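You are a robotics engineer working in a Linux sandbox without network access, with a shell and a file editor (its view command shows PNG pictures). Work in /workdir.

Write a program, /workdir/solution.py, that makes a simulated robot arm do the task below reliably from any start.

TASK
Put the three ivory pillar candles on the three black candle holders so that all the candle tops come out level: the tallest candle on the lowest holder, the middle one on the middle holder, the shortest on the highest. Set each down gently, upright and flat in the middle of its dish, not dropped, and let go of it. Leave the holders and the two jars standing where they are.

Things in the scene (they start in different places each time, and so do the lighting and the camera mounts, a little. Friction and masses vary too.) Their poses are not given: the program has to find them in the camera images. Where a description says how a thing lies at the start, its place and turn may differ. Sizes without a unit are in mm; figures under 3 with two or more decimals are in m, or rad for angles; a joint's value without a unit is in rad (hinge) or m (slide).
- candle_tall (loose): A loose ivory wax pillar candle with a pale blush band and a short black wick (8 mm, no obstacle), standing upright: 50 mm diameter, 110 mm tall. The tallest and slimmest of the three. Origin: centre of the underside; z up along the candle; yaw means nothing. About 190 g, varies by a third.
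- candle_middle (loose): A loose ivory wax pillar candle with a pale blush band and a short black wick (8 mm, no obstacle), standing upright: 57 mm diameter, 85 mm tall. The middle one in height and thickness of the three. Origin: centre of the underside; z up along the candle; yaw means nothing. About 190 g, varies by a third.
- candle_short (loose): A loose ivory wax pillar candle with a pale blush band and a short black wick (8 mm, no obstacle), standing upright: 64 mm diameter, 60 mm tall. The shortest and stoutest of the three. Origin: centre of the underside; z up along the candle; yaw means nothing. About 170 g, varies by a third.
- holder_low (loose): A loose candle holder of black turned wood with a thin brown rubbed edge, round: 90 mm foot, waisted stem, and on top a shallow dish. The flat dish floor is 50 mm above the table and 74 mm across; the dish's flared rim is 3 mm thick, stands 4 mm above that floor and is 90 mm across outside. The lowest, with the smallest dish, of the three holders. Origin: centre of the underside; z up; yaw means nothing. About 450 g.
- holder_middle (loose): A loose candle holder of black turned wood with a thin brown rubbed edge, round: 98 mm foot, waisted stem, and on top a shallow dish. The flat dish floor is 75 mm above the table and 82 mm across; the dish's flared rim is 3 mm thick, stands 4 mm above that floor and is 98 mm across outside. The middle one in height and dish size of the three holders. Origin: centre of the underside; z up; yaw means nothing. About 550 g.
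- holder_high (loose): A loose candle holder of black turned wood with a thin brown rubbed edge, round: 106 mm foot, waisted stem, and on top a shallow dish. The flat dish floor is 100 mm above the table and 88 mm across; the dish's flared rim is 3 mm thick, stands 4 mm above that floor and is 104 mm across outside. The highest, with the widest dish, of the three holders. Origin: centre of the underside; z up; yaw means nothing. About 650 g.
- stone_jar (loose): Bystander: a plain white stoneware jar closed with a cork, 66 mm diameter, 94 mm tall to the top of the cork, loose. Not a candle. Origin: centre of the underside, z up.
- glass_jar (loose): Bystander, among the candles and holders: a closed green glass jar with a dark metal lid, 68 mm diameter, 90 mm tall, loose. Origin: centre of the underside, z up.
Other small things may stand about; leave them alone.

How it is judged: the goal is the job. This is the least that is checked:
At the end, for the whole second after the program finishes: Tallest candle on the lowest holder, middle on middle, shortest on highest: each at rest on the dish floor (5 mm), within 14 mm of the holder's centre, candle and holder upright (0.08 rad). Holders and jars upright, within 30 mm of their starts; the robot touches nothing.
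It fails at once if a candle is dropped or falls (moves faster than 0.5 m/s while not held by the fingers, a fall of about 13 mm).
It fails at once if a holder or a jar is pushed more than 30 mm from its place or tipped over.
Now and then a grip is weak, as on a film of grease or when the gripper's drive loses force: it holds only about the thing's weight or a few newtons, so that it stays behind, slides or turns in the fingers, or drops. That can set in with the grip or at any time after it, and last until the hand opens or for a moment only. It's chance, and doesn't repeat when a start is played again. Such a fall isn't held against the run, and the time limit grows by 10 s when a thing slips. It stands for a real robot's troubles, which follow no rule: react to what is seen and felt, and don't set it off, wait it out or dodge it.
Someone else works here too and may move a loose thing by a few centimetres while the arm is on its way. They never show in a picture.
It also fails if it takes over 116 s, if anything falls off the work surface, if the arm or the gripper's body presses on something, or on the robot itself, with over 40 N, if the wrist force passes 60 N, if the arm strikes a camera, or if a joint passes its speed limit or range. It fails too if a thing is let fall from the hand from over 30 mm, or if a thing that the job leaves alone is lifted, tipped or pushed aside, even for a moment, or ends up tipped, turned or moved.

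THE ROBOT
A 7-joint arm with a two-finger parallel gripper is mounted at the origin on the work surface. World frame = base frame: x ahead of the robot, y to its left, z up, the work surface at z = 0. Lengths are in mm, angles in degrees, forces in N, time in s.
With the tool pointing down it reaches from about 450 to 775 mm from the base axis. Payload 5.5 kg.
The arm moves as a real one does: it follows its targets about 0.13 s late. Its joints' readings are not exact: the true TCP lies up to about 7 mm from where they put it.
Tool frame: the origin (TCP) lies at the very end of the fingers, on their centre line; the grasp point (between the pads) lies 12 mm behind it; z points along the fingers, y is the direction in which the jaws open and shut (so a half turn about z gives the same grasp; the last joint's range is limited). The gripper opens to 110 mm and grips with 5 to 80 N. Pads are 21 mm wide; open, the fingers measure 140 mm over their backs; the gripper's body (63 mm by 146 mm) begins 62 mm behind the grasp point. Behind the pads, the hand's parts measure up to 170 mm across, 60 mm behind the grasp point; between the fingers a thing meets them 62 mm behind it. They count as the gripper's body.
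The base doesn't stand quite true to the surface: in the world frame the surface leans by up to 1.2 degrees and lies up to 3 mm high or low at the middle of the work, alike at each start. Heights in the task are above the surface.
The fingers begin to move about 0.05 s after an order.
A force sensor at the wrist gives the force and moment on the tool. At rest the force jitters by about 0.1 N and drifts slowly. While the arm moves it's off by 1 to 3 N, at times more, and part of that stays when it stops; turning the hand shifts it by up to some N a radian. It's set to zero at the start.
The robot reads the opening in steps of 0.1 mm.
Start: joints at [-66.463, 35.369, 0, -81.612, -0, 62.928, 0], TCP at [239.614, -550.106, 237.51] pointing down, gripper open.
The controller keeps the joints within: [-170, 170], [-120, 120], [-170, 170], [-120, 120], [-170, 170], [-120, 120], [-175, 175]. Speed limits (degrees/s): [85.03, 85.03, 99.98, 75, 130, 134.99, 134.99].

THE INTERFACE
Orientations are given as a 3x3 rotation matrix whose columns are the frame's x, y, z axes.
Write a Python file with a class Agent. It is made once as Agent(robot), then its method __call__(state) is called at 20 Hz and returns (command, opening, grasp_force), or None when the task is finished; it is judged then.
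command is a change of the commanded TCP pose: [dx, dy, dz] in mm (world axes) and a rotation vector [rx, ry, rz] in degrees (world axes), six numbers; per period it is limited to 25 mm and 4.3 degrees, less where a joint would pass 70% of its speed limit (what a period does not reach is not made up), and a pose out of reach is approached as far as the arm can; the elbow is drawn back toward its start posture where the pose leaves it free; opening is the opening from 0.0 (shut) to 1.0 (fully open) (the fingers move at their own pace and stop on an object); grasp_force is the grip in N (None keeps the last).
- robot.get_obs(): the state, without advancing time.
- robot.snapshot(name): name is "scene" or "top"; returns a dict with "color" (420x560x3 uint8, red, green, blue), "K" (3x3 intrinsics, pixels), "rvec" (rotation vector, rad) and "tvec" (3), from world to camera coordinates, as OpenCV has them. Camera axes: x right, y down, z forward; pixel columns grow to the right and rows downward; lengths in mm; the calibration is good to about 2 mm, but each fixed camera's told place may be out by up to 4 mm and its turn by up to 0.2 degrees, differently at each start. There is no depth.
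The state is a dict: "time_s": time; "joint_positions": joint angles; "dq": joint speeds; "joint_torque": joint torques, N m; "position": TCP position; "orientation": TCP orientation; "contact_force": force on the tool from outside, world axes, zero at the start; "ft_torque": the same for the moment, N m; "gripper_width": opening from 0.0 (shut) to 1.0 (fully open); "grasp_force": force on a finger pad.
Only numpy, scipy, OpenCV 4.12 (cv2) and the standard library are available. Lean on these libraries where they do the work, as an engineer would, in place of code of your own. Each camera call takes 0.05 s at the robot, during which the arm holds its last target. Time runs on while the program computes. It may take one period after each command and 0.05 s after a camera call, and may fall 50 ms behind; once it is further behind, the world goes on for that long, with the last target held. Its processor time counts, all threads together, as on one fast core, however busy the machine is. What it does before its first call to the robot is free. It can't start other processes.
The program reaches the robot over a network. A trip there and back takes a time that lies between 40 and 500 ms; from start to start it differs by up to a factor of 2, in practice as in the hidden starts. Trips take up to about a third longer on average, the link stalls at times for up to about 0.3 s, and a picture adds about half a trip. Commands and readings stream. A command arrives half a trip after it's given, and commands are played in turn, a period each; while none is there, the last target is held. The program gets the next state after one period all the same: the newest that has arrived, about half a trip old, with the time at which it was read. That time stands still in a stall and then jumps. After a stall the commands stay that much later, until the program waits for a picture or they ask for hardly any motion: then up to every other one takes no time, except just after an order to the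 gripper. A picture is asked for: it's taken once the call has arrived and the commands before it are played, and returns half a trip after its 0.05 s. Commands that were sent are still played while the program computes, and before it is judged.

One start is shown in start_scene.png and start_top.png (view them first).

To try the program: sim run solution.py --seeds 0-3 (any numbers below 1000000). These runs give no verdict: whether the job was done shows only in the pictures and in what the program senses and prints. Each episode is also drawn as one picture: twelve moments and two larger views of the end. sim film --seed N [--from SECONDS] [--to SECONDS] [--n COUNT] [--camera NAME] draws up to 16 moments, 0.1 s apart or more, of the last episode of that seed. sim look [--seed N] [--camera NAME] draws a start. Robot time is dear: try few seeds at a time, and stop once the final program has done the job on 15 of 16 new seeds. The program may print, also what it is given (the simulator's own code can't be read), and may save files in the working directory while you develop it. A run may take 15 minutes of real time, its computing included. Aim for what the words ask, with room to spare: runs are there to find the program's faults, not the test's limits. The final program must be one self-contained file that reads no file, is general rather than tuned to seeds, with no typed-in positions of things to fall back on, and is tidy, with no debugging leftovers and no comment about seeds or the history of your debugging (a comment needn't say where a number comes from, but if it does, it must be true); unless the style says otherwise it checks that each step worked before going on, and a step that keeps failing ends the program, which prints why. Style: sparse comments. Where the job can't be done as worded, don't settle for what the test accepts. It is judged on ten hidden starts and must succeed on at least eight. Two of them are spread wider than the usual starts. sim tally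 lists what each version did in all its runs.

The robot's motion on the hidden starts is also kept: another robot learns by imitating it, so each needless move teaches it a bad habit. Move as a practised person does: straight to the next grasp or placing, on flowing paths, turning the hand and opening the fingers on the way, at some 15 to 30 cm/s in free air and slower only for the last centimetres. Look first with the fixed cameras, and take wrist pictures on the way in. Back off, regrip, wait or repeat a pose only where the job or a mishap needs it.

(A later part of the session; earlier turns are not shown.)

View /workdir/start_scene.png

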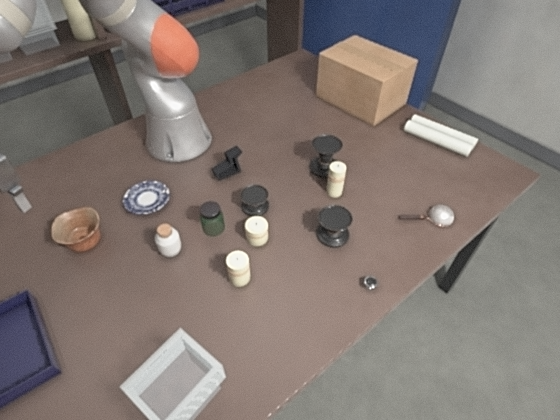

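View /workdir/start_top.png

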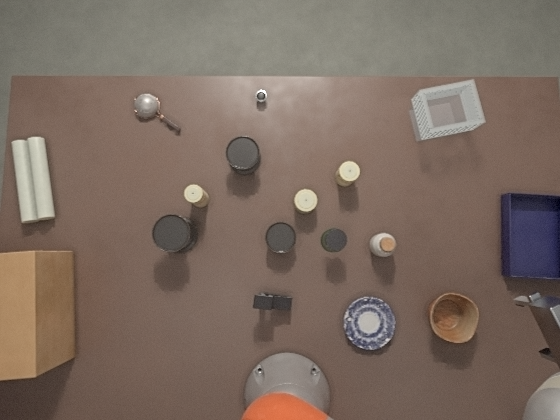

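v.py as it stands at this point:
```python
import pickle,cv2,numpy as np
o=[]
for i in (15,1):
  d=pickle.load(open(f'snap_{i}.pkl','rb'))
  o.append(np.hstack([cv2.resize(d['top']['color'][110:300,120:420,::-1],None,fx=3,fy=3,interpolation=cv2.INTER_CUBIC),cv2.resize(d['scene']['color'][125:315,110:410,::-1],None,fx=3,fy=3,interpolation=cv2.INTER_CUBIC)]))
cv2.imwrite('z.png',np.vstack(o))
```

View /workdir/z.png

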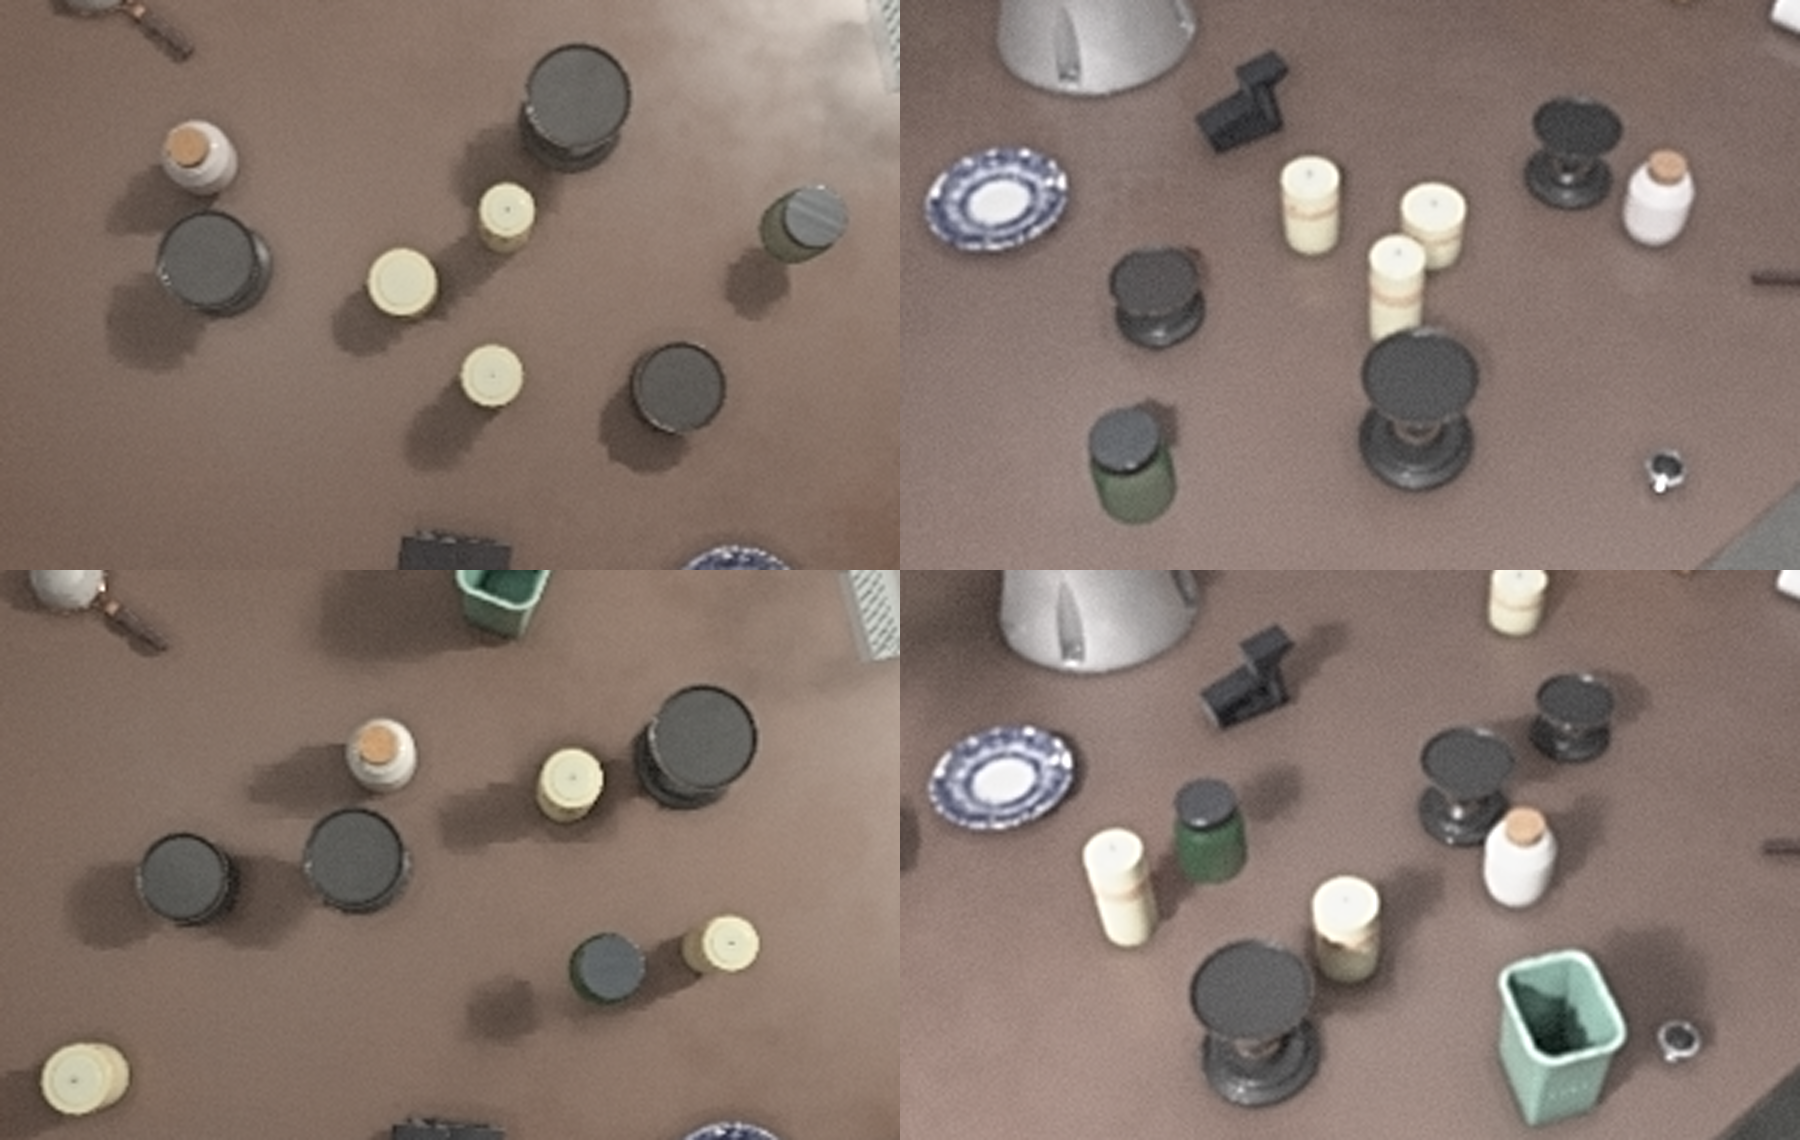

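```bash
cd /workdir; cat > v.py <<'E'
import pickle,cv2,numpy as np
o=[]
for i in (15,1,7,13):
  d=pickle.load(open(f'snap_{i}.pkl','rb'))
  row=[]
  for n,(a,b) in (('top',(100,120)),('scene',(125,110))):
    im=cv2.GaussianBlur(d[n]['color'].astype('f4'),(0,0),0.8)[a:a+200,b:b+300]
    r,g,bl=cv2.split(im); s=(r+g+bl)/3+10
    row+= [np.clip(128+(r-g)/s*500,0,255), np.clip(128+((g-bl)-(r-g))*3,0,255)]
  o.append(np.hstack(row))
cv2.imwrite('z.png',cv2.resize(np.vstack(o),None,fx=1.5,fy=1.5))
o=[]
for i,(u,v) in ((15,(282,260)),(1,(228,275)),(9,(189,257)),(15,(195,225)),(15,(334,176)),(9,(325,217)),(15,(187,280)),(9,(225,212))):
  d=pickle.load(open(f'snap_{i}.pkl','rb'))
  o.append(cv2.resize(np.clip(d['scene']['color'][v-32:v+32,u-28:u+28,::-1]*1.5,0,255),None,fx=7,fy=7,interpolation=cv2.INTER_CUBIC))
cv2.imwrite('z2.png',np.vstack([np.hstack(o[:4]),np.hstack(o[4:])]))
E
python3 v.py
```

View /workdir/z.png

View /workdir/z2.png

```text
[ WARN:0@0.075] global loadsave.cpp:1063 imwrite_ Unsupported depth image for selected encoder is fallbacked to CV_8U.
```

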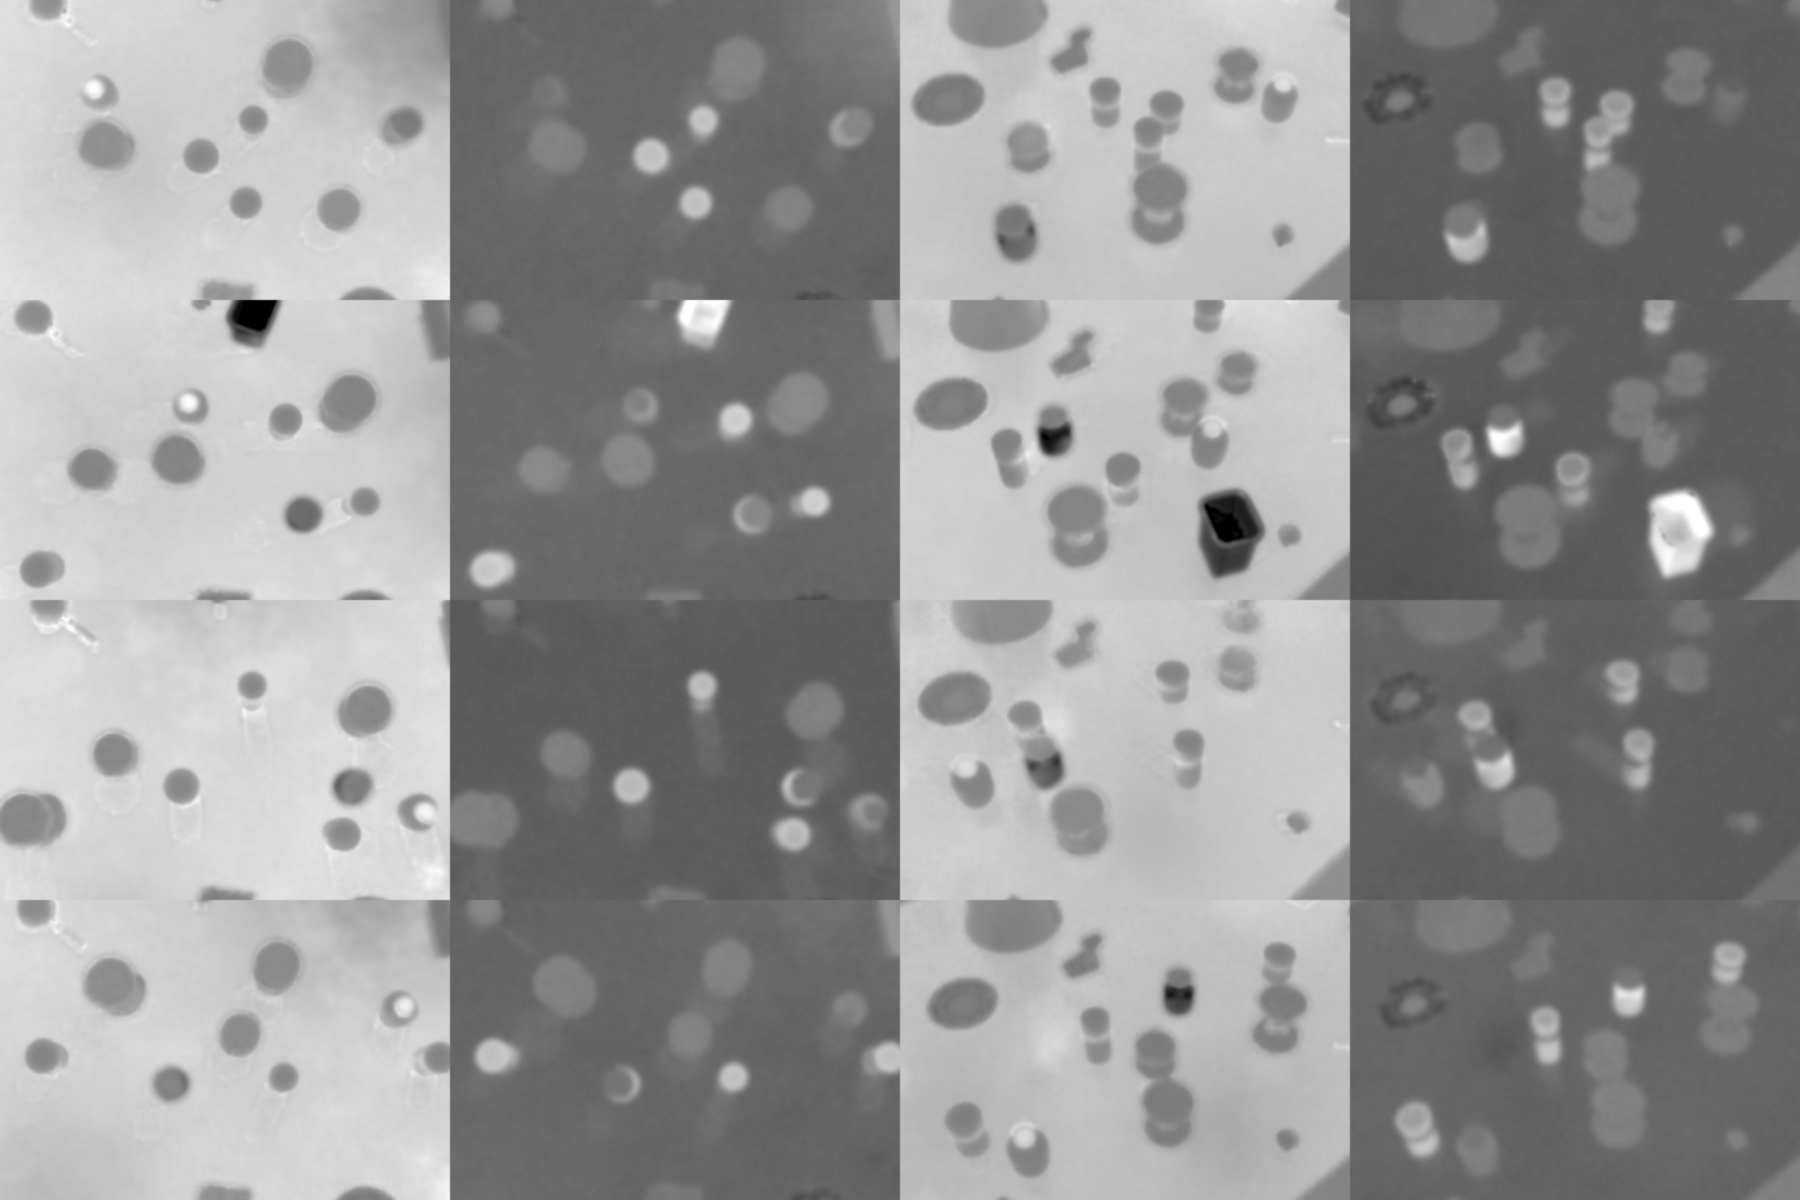

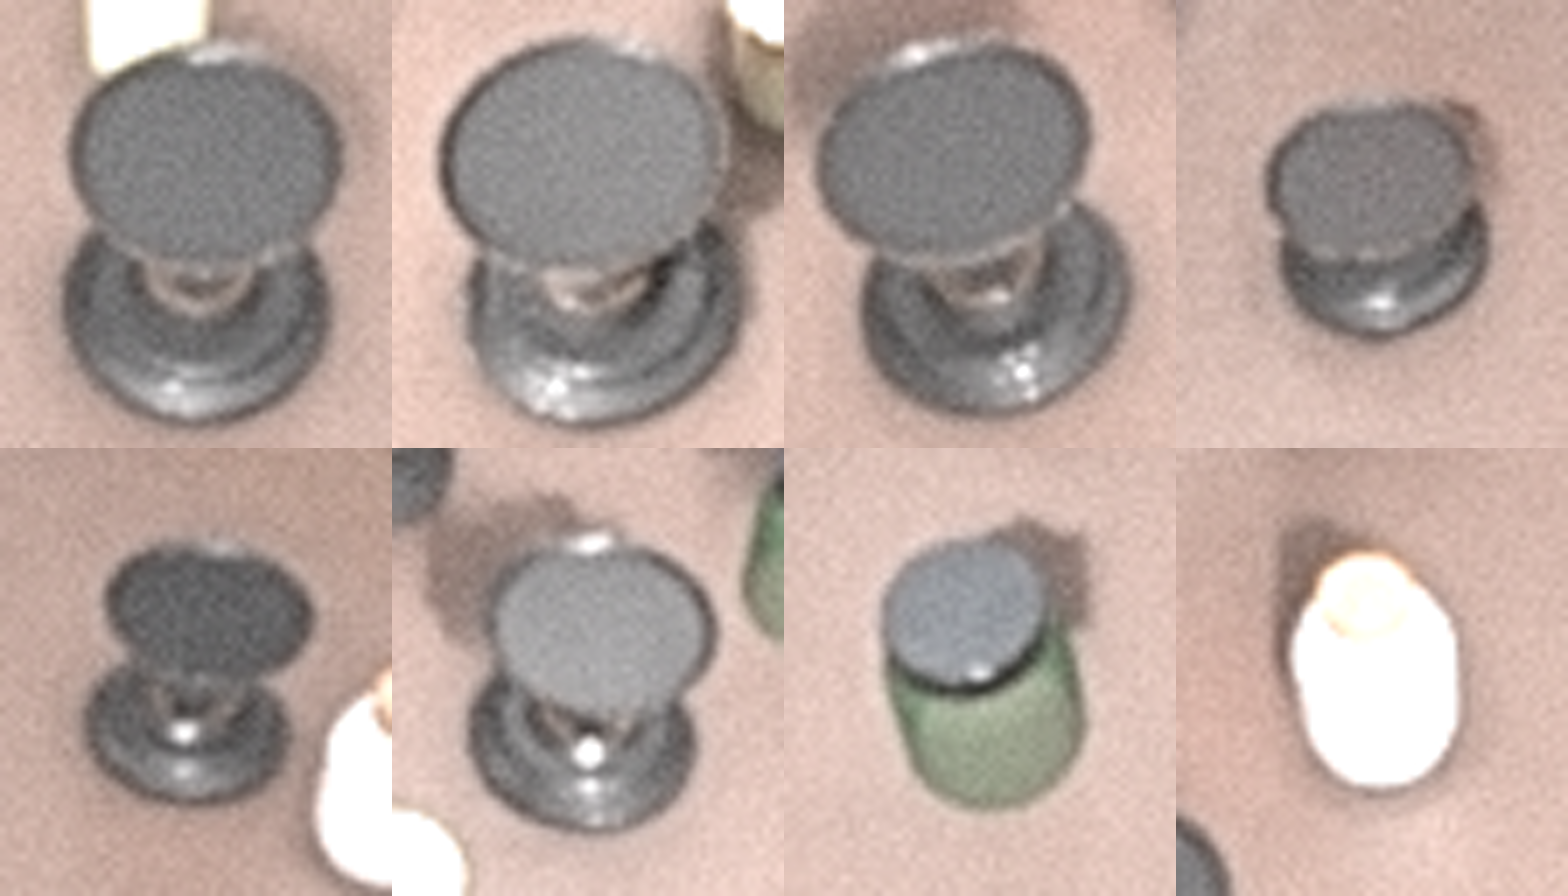

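```bash
cd /workdir; cat > vis.py <<'E'
from dataclasses import dataclass, field
from itertools import permutations

import cv2
import numpy as np
from scipy.optimize import linear_sum_assignment
from scipy.spatial.transform import Rotation

cv2.setNumThreads(1)

UP = np.array([0.0, 0.0, 1.0])
ANGLES = np.linspace(0, 2 * np.pi, 28, endpoint=False)
CIRCLE = np.c_[np.cos(ANGLES), np.sin(ANGLES)]


def unit(v):
    return v / np.linalg.norm(v)


def ramp(x, low, high):
    return np.clip((x - low) / (high - low), 0, 1)


@dataclass(eq=False)
class Thing:
    """A solid of revolution: convex parts, each a list of (radius, height) rings."""
    name: str
    kind: str
    parts: list
    base: np.ndarray = None
    axis: np.ndarray = field(default_factory=UP.copy)

    @property
    def radius(self):
        return max(r for part in self.parts for r, _ in part)

    @property
    def height(self):
        return max(z for part in self.parts for _, z in part)

    @property
    def centre(self):
        return self.base + self.axis * self.height / 2

    def at(self, base, axis=None):
        return Thing(self.name, self.kind, self.parts, np.array(base, float), self.axis if axis is None else axis)

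    def solids(self):
        u = unit(np.cross(self.axis, np.eye(3)[np.argmin(np.abs(self.axis))]))
        ring = CIRCLE @ [u, np.cross(self.axis, u)]
        return [np.vstack([self.base + r * ring + z * self.axis for r, z in part]) for part in self.parts]


def candle(name, diameter, height):
    return Thing(name, "candle", [[(diameter / 2, 0), (diameter / 2, height)]])


def holder(name, foot, dish, floor):
    return Thing(name, "holder", [[(dish / 2, floor + 1), (dish / 2, floor + 4)], [(foot / 2, 0), (foot / 2, 7)]])


def catalogue():
    return [candle("tall candle", 50, 110), candle("middle candle", 57, 85), candle("short candle", 64, 60),
            holder("low holder", 90, 90, 50), holder("middle holder", 98, 98, 75), holder("high holder", 106, 104, 100),
            Thing("stone jar", "stone", [[(31, 0), (33, 8), (33, 58), (18, 80)], [(17, 80), (17, 94)]]),
            Thing("glass jar", "glass", [[(34, 0), (34, 66), (29, 76)], [(30, 78), (30, 90)]])]


class View:
    """One picture with its camera model and its colour evidence for each kind of thing."""

    def __init__(self, shot, shift=(0, 0, 0)):
        self.K = np.asarray(shot["K"])
        self.R = cv2.Rodrigues(np.asarray(shot["rvec"], float))[0]
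        self.eye = -self.R.T @ np.ravel(shot["tvec"]) + shift
        r, g, b = cv2.split(cv2.GaussianBlur(shot["color"].astype(np.float32), (0, 0), 0.7))
        light = (r + g + b) / 3 + 10
        red, yellow = (r - g) / light, (g - b) / light
        azimuth, reach = np.meshgrid(np.linspace(-0.8, 0.8, 20), np.linspace(450, 750, 10))
        patch = self.project(np.c_[(reach * np.cos(azimuth)).ravel(), (reach * np.sin(azimuth)).ravel(), 0 * reach.ravel()])
        table_light = float(np.median(self.sample(light, patch)))
        table_red = float(np.median(self.sample(red, patch)))
        light, red = light / table_light, red / table_red
        self.plain = ramp(red, 0.75, 0.35)
        self.evidence = {
            "candle": ramp(light, 0.95, 1.3) * ramp(yellow - 0.5 * table_red * red, 0.015, 0.055),
            "holder": ramp(red, 0.8, 0.45) * ramp(light, 1.25, 1.0),
            "stone": ramp(light, 1.1, 1.35) * np.maximum(ramp(yellow, 0.08, 0.04), ramp(red, 0.7, 1.0)),
            "glass": ramp(red, 0.6, 0.2) * ramp(light, 1.3, 1.05)}
        dark = -1.5 * light - 0.6 * np.clip(red, 0, 1.2)
        self.contrast = {"candle": light, "stone": light, "holder": dark, "glass": dark}

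    def project(self, points):
        h = (points - self.eye) @ (self.K @ self.R).T
        return h[..., :2] / h[..., 2:]

    def jacobian(self, points):
        m = self.K @ self.R
        h = (points - self.eye) @ m.T
        return (m[:2] - (h[:, :2] / h[:, 2:])[:, :, None] * m[2]) / h[:, 2, None, None]

    def lift(self, pixel, z):
        ray = self.R.T @ np.linalg.solve(self.K, [*pixel, 1])
        return self.eye + ray * (z - self.eye[2]) / ray[2]

    @staticmethod
    def sample(image, pixels):
        grid = np.asarray(pixels, np.float32)
        out = cv2.remap(image, grid.reshape(len(grid), -1, 2), None, cv2.INTER_LINEAR, borderMode=cv2.BORDER_REPLICATE)
        return out.reshape(grid.shape[:-1])

    def paint(self, solids, grow=0):
        mask = np.zeros(self.plain.shape, np.uint8)
        for solid in solids:
            hull = cv2.convexHull(np.round(self.project(solid) * 16).astype(np.int32))
            cv2.fillConvexPoly(mask, hull, 1, shift=4)
            if grow:
                cv2.polylines(mask, [hull], True, 1, 2 * grow, shift=4)
        return mask

    def outline(self, solids):
        """Points of the solids that lie on their joint silhouette, with outward image normals."""
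        hulls, found = [], []
        for solid in solids:
            pixels = self.project(solid)
            order = cv2.convexHull(pixels.astype(np.float32), returnPoints=False).ravel()
            order = np.r_[order, order[0]]
            run = np.r_[0, np.cumsum(np.linalg.norm(np.diff(pixels[order], axis=0), axis=1))]
            s = np.arange(1.0, run[-1], 2.0)
            i = np.searchsorted(run, s) - 1
            a, b = order[i], order[i + 1]
            points = solid[a] + (solid[b] - solid[a]) * ((s - run[i]) / (run[i + 1] - run[i]))[:, None]
            normals = (pixels[b] - pixels[a])[:, ::-1] * [1, -1] / (run[i + 1] - run[i])[:, None]
            found.append((points, normals))
            hulls.append((self.project(points), normals))
        kept = []
        for k, (points, normals) in enumerate(found):
            free = np.ones(len(points), bool)
            for j, (pixels, sides) in enumerate(hulls):
                if j != k:
                    free &= (hulls[k][0] @ sides.T - (pixels * sides).sum(1)).max(1) > 0.5
            kept.append((points[free], normals[free]))
        return np.vstack([p for p, _ in kept]), np.vstack([n for _, n in kept])

    def edges(self, solids, kind, span, hidden=None):
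        """Silhouette points, how they move in the picture, and the offset and strength of the edge at each."""
        points, normals = self.outline(solids)
        pixels = self.project(points)
        total = len(points)
        if hidden is not None:
            seen = self.sample(hidden, pixels) == 0
            if seen.any():
                points, normals, pixels = points[seen], normals[seen], pixels[seen]
        steps = np.arange(-span - 1, span + 1.1, 0.5)
        profile = self.sample(self.contrast[kind], pixels[:, None] + steps[:, None] * normals[:, None])
        fall = profile[:, :-2] - profile[:, 2:]
        best = 1 + np.argmax(fall[:, 1:-1] * (1 - 0.3 * (steps[2:-2] / span) ** 2), axis=1)
        left, peak, right = (fall[np.arange(len(best)), best + k] for k in (-1, 0, 1))
        offset = steps[best + 1] + 0.5 * np.clip((right - left) / (2 * np.maximum(2 * peak - left - right, 1e-6)), -1, 1)
        weight = ramp(peak, 0.03, 0.15) * ((peak >= left) & (peak >= right))
        if hidden is not None and not seen.any():
            weight = 0 * weight
        return points, np.einsum("ni,nij->nj", normals, self.jacobian(points)), offset, weight, total

    def search(self, thing, radius, hidden=None):
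        """Where within a radius of its present place the thing's silhouette best matches its colour."""
        shape = self.paint(thing.solids())
        x, y, w, h = cv2.boundingRect(shape)
        if not w:
            return thing
        reach = int(radius * self.K[0, 0] / np.linalg.norm(thing.centre - self.eye)) + 1
        inside = cv2.copyMakeBorder(shape[y:y + h, x:x + w], 3, 3, 3, 3, cv2.BORDER_CONSTANT)
        template = 2.0 * inside.astype(np.float32) - cv2.dilate(inside, cv2.getStructuringElement(cv2.MORPH_ELLIPSE, (7, 7)))
        size, middle = (w + 6 + 2 * reach, h + 6 + 2 * reach), (x + (w - 1) / 2, y + (h - 1) / 2)
        evidence = cv2.getRectSubPix(self.evidence[thing.kind], size, middle) - 0.4
        if hidden is not None:
            evidence *= 1 - cv2.getRectSubPix(hidden, size, middle)
        match = cv2.matchTemplate(evidence, template, cv2.TM_CCORR)
        v, u = np.mgrid[-reach:reach + 1, -reach:reach + 1]
        best = np.argmax(match - 0.3 * np.hypot(u, v))
        centre = self.lift(self.project(thing.centre) + [u.flat[best], v.flat[best]], thing.centre[2])
        return thing.at(thing.base + centre - thing.centre)

    def coverage(self, thing, hidden=None):
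        """The share of the silhouette that is in sight, and the share of that with the right colour."""
        shape = self.paint(thing.solids())
        seen = shape if hidden is None else shape & (1 - hidden)
        return cv2.countNonZero(seen) / max(cv2.countNonZero(shape), 1), cv2.mean(self.evidence[thing.kind], seen)[0]


def solve_edges(rows, offsets, weights, prior, pulled):
    """Robust least squares for a pose step, plus a swelling of the outline that takes up the blur."""
    a = np.c_[rows, np.ones(len(rows))]
    prior, pulled = np.diag(np.r_[prior, 0.5] ** -2.0), np.r_[pulled, 0]
    w = weights
    for scale in (2.0, 1.0, 0.6, 0.6):
        step = np.linalg.solve((a.T * w) @ a + prior, (a.T * w) @ offsets - prior @ pulled)
        w = weights / (1 + ((offsets - a @ step) / scale) ** 2) ** 2
    return step[:-1], weights / (1 + ((offsets - a @ step + step[-1] - np.clip(step[-1], -0.4, 0.4)) / 0.9) ** 4)


def refine(thing, sights, slack=(50, 50, 0.01), turns=(), spans=(3, 2)):
    """Fit a thing's outline to the edges in (view, hidden) pairs; returns it with the share of edges that agree."""
    moved = np.zeros(3 + len(turns))
    for span in spans:
        solids = thing.solids()
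        found = [view.edges(solids, thing.kind, span, hidden) for view, hidden in sights]
        points, rows, offsets, weights = (np.concatenate([f[k] for f in found]) for k in range(4))
        turning = [(np.cross(axis, points - thing.centre) * rows).sum(1) for axis in turns]
        step, agree = solve_edges(np.column_stack([rows, *turning]), offsets, weights, [*slack, *[0.3] * len(turns)], moved)
        moved += step
        axis = Rotation.from_rotvec(step[3:] @ np.array(turns)).apply(thing.axis) if len(turns) else thing.axis
        thing = thing.at(thing.centre + step[:3] - axis * thing.height / 2, axis)
    return thing, agree.mean()


def blobs(mask, smallest, largest):
    """Centres of the discs, with radii between two pixel sizes, that fit in a mask."""
    mask = cv2.morphologyEx(mask.astype(np.uint8), cv2.MORPH_CLOSE, np.ones((3, 3), np.uint8))
    depth = cv2.distanceTransform(mask, cv2.DIST_L2, 5)
    found = []
    while True:
        _, radius, _, pixel = cv2.minMaxLoc(depth)
        if radius < smallest:
            return found
        cv2.circle(depth, pixel, int(1.6 * radius), 0, -1)
        if radius <= largest:
            found.append((pixel, radius))


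def survey(top, scene):
    """Find and tell apart all eight things."""
    things = catalogue()
    spots = []
    for kinds, mask in ((("candle", "stone"), np.maximum(top.evidence["candle"], top.evidence["stone"]) > 0.5),
                        (("holder", "glass"), top.evidence["holder"] > 0.5)):
        for pixel, radius in blobs(mask, 6, 24):
            place = top.lift(pixel, 60)
            if 360 < np.hypot(*place[:2]) < 860 and place[0] > 0:
                spots.append((kinds, pixel, radius * np.linalg.norm(place - top.eye) / top.K[0, 0]))
    scores = np.zeros((len(things), len(spots)))
    fits = {}
    for i, thing in enumerate(things):
        for j, (kinds, pixel, radius) in enumerate(spots):
            if thing.kind in kinds and abs(radius - thing.radius) < 16:
                guess = thing.at(top.lift(pixel, 0.7 * thing.height) * [1, 1, 0])
                upper, agree = refine(guess, [(top, None)], spans=(4, 2))
                lower, confirm = refine(scene.search(upper, 14), [(scene, None)], spans=(2,))
                fits[i, j] = upper, lower
                colour = top.coverage(upper)[1] + scene.coverage(lower)[1]
                scores[i, j] = (agree + confirm + colour) / 4 - np.linalg.norm(upper.base - lower.base) / 300
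    return things, scores, fits
E
cat > t1.py <<'E'
import pickle,time,sys
from vis import *
np.set_printoptions(precision=2,suppress=True,linewidth=200)
allp=[];ims=[]
for s in range(16):
    d=pickle.load(open(f'snap_{s}.pkl','rb'))
    t=time.process_time()
    top,scene=View(d['top']),View(d['scene']); t1=time.process_time()
    things,sc,fits=survey(top,scene)
    I,J=linear_sum_assignment(-sc)
    print(s,'t %.3f %.3f'%(t1-t,time.process_time()-t1),sc.shape,sc[I,J], 'margin',min(sc[i,j]-np.delete(sc[:,j],i).max() for i,j in zip(I,J)).round(2))
    out=[]
    for i,j in zip(I,J):
        u,l=fits[i,j]
        b,a=refine(u,[(top,None),(scene,None)],slack=(50,50,50),spans=(4,2,2))
        allp.append((s,i,*b.base,a)); out.append(b)
    print('    z',np.array([b.base[2] for b in out]), np.array([p[-1] for p in allp[-8:]]))
    if s in (7,10,15):
      row=[]
      for v,n in((top,'top'),(scene,'scene')):
        im=cv2.resize(d[n]['color'][...,::-1],None,fx=3,fy=3,interpolation=cv2.INTER_CUBIC)
        for b in out:
            for p in v.project(v.outline(b.solids())[0]): cv2.circle(im,tuple(np.round(p*3+1).astype(int)),1,(0,255,0) if b.kind!='candle' else (0,0,255),-1)
        row.append(im[360:900,360:1260])
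      ims.append(np.hstack(row))
cv2.imwrite('z.png',np.vstack(ims))
P=np.array(allp); np.save('P',P)
Q=P[P[:,1]<6]
A=np.c_[np.ones(len(Q)),Q[:,2]-550,Q[:,3]]
c=np.linalg.lstsq(A,Q[:,4],rcond=None)[0];print(c[0],np.degrees(c[1:]),np.std(Q[:,4]-A@c))
r=Q[:,4]-A@c
print([r[Q[:,1]==k].mean().round(1) for k in range(6)])
for s in range(16):
    m=Q[:,0]==s; c=np.linalg.lstsq(A[m],Q[m,4],rcond=None)[0];print(s,c[0].round(1),np.degrees(c[1:]),np.std(Q[m,4]-A[m]@c).round(1))
R=np.hypot(P[:,2],P[:,3]);print(R.min(),R.max(),np.degrees(np.arctan2(P[:,3],P[:,2])).min(),np.degrees(np.arctan2(P[:,3],P[:,2])).max())
from scipy.spatial.distance import pdist
print([pdist(P[P[:,0]==s,2:4]).min().round() for s in range(16)])
E
python3 t1.py
```

View /workdir/z.png

```text
0 t 0.014 0.110 (8, 16) [0.68 0.73 0.71 0.68 0.76 0.66 0.55 0.79] margin 0.07
    z [17.02 14.31 15.68  2.43  5.24  8.29 14.1   7.99] [0.7  0.71 0.58 0.55 0.59 0.63 0.59 0.71]
1 t 0.011 0.129 (8, 20) [0.64 0.61 0.83 0.69 0.71 0.71 0.6  0.79] margin 0.04
    z [ -7.55  -5.68  -1.41  -5.22  -7.79 -12.61  -0.93 -10.34] [0.61 0.71 0.77 0.71 0.62 0.68 0.6  0.64]
2 t 0.006 0.108 (8, 16) [0.76 0.73 0.77 0.65 0.74 0.66 0.66 0.72] margin 0.04
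    z [10.22  9.5   5.92 -2.29  7.18  1.25 14.52  4.81] [0.8  0.64 0.76 0.54 0.68 0.51 0.7  0.68]
3 t 0.012 0.118 (8, 17) [0.72 0.77 0.9  0.62 0.71 0.72 0.59 0.78] margin 0.08
    z [ 2.2   1.54  3.38  2.17 -2.4   1.29  8.35 -1.97] [0.77 0.75 0.85 0.49 0.62 0.6  0.75 0.65]
4 t 0.006 0.154 (8, 18) [0.78 0.68 0.73 0.66 0.66 0.66 0.61 0.75] margin 0.02
    z [ 9.28  2.66 10.9  -4.42 -4.83  4.2   7.85  7.62] [0.72 0.68 0.76 0.62 0.62 0.56 0.71 0.76]
5 t 0.010 0.096 (8, 15) [0.73 0.8  0.9  0.67 0.73 0.73 0.75 0.75] margin 0.1
    z [-2.79  2.51  3.15 -2.59  3.09 -4.94  2.84 -2.85] [0.82 0.76 0.82 0.66 0.69 0.69 0.81 0.71]
6 t 0.007 0.109 (8, 15) [0.67 0.81 0.72 0.6  0.74 0.66 0.42 0.71] margin -0.01
    z [-1.59  0.74  2.07  1.99 -1.5   2.14  7.08 -3.28] [0.6  0.73 0.6  0.57 0.57 0.54 0.57 0.63]
7 t 0.010 0.100 (8, 13) [0.71 0.71 0.79 0.71 0.73 0.6  0.6  0.79] margin 0.08
    z [ 2.77  1.93  5.67 -2.25 -1.36  7.49  6.96  0.92] [0.65 0.6  0.73 0.57 0.59 0.43 0.67 0.79]
8 t 0.007 0.099 (8, 15) [0.74 0.75 0.84 0.63 0.67 0.73 0.63 0.72] margin 0.08
    z [ -7.4   -6.    -5.16 -10.19  -4.75  -6.85  -0.24  -6.97] [0.72 0.67 0.79 0.56 0.66 0.62 0.73 0.71]
9 t 0.014 0.079 (8, 13) [0.66 0.77 0.76 0.7  0.75 0.76 0.68 0.73] margin 0.11
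    z [10.11 14.94  5.79  7.25  8.5   1.77 12.14 13.1 ] [0.73 0.8  0.86 0.63 0.68 0.61 0.8  0.73]
10 t 0.008 0.116 (8, 17) [0.76 0.86 0.74 0.67 0.67 0.67 0.68 0.76] margin 0.07
    z [-6.51 -0.38  7.75  1.01  2.2   3.33  1.8   1.  ] [0.57 0.61 0.59 0.46 0.47 0.45 0.58 0.63]
11 t 0.006 0.091 (8, 12) [0.77 0.67 0.72 0.71 0.77 0.69 0.69 0.73] margin 0.08
    z [ 1.06  2.01 -1.92 -8.69 -2.7  -0.33  1.44 -3.88] [0.71 0.77 0.75 0.62 0.74 0.57 0.78 0.69]
12 t 0.010 0.130 (8, 19) [0.77 0.73 0.85 0.67 0.72 0.72 0.7  0.75] margin 0.08
    z [-6.68 -7.16 -3.23 -6.22 -4.98 -9.13 -0.73 -3.52] [0.89 0.76 0.84 0.61 0.73 0.67 0.79 0.76]
13 t 0.008 0.078 (8, 11) [0.8  0.83 0.85 0.75 0.78 0.71 0.66 0.79] margin 0.08
    z [ 4.1   2.37  5.98 -1.43 -0.8   3.31  7.66  4.4 ] [0.79 0.81 0.75 0.74 0.73 0.58 0.61 0.7 ]
14 t 0.006 0.110 (8, 16) [0.8  0.79 0.8  0.7  0.75 0.63 0.67 0.77] margin 0.08
    z [-1.89 -0.97  3.71 -2.8  -1.91 -3.42  5.77  4.13] [0.78 0.84 0.75 0.72 0.7  0.63 0.67 0.86]
15 t 0.006 0.079 (8, 11) [0.69 0.93 0.77 0.7  0.72 0.76 0.03 0.67] margin -0.12
    z [ 0.28  0.55  1.52 -5.66 -0.13 -5.32  3.34 -2.04] [0.72 0.92 0.68 0.69 0.68 0.72 0.06 0.81]
0.4340632803077396 [0.1  0.62] 5.403285573803292
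[np.float64(1.7), np.float64(2.2), np.float64(2.6), np.float64(-3.1), np.float64(-1.7), np.float64(-1.8)]
0 9.3 [0.06 1.34] 1.4
1 -7.6 [-0.88  0.4 ] 1.7
2 5.8 [0.16 0.83] 2.5
3 1.3 [0.5  0.31] 1.5
4 2.6 [-0.11  1.41] 1.8
5 -1.2 [-0.69  0.7 ] 2.0
6 0.4 [-0.43  0.1 ] 1.0
7 1.6 [-0.77  0.29] 2.8
8 -6.1 [0.23 0.42] 1.0
9 8.1 [0.01 0.68] 2.6
10 1.4 [1.14 0.77] 3.5
11 -2.4 [0.55 0.93] 2.6
12 -6.0 [-0.59  0.07] 1.6
13 2.9 [-1.17  0.36] 1.7
14 -0.7 [0.17 0.33] 2.0
15 -1.9 [-0.46  0.82] 2.0
417.4256027532041 720.6924696923852 -83.65486954092258 50.03198887636525
[np.float64(120.0), np.float64(108.0), np.float64(90.0), np.float64(111.0), np.float64(91.0), np.float64(107.0), np.float64(101.0), np.float64(93.0), np.float64(112.0), np.float64(137.0), np.float64(127.0), np.float64(106.0), np.float64(132.0), np.float64(118.0), np.float64(132.0), np.float64(118.0)]
```

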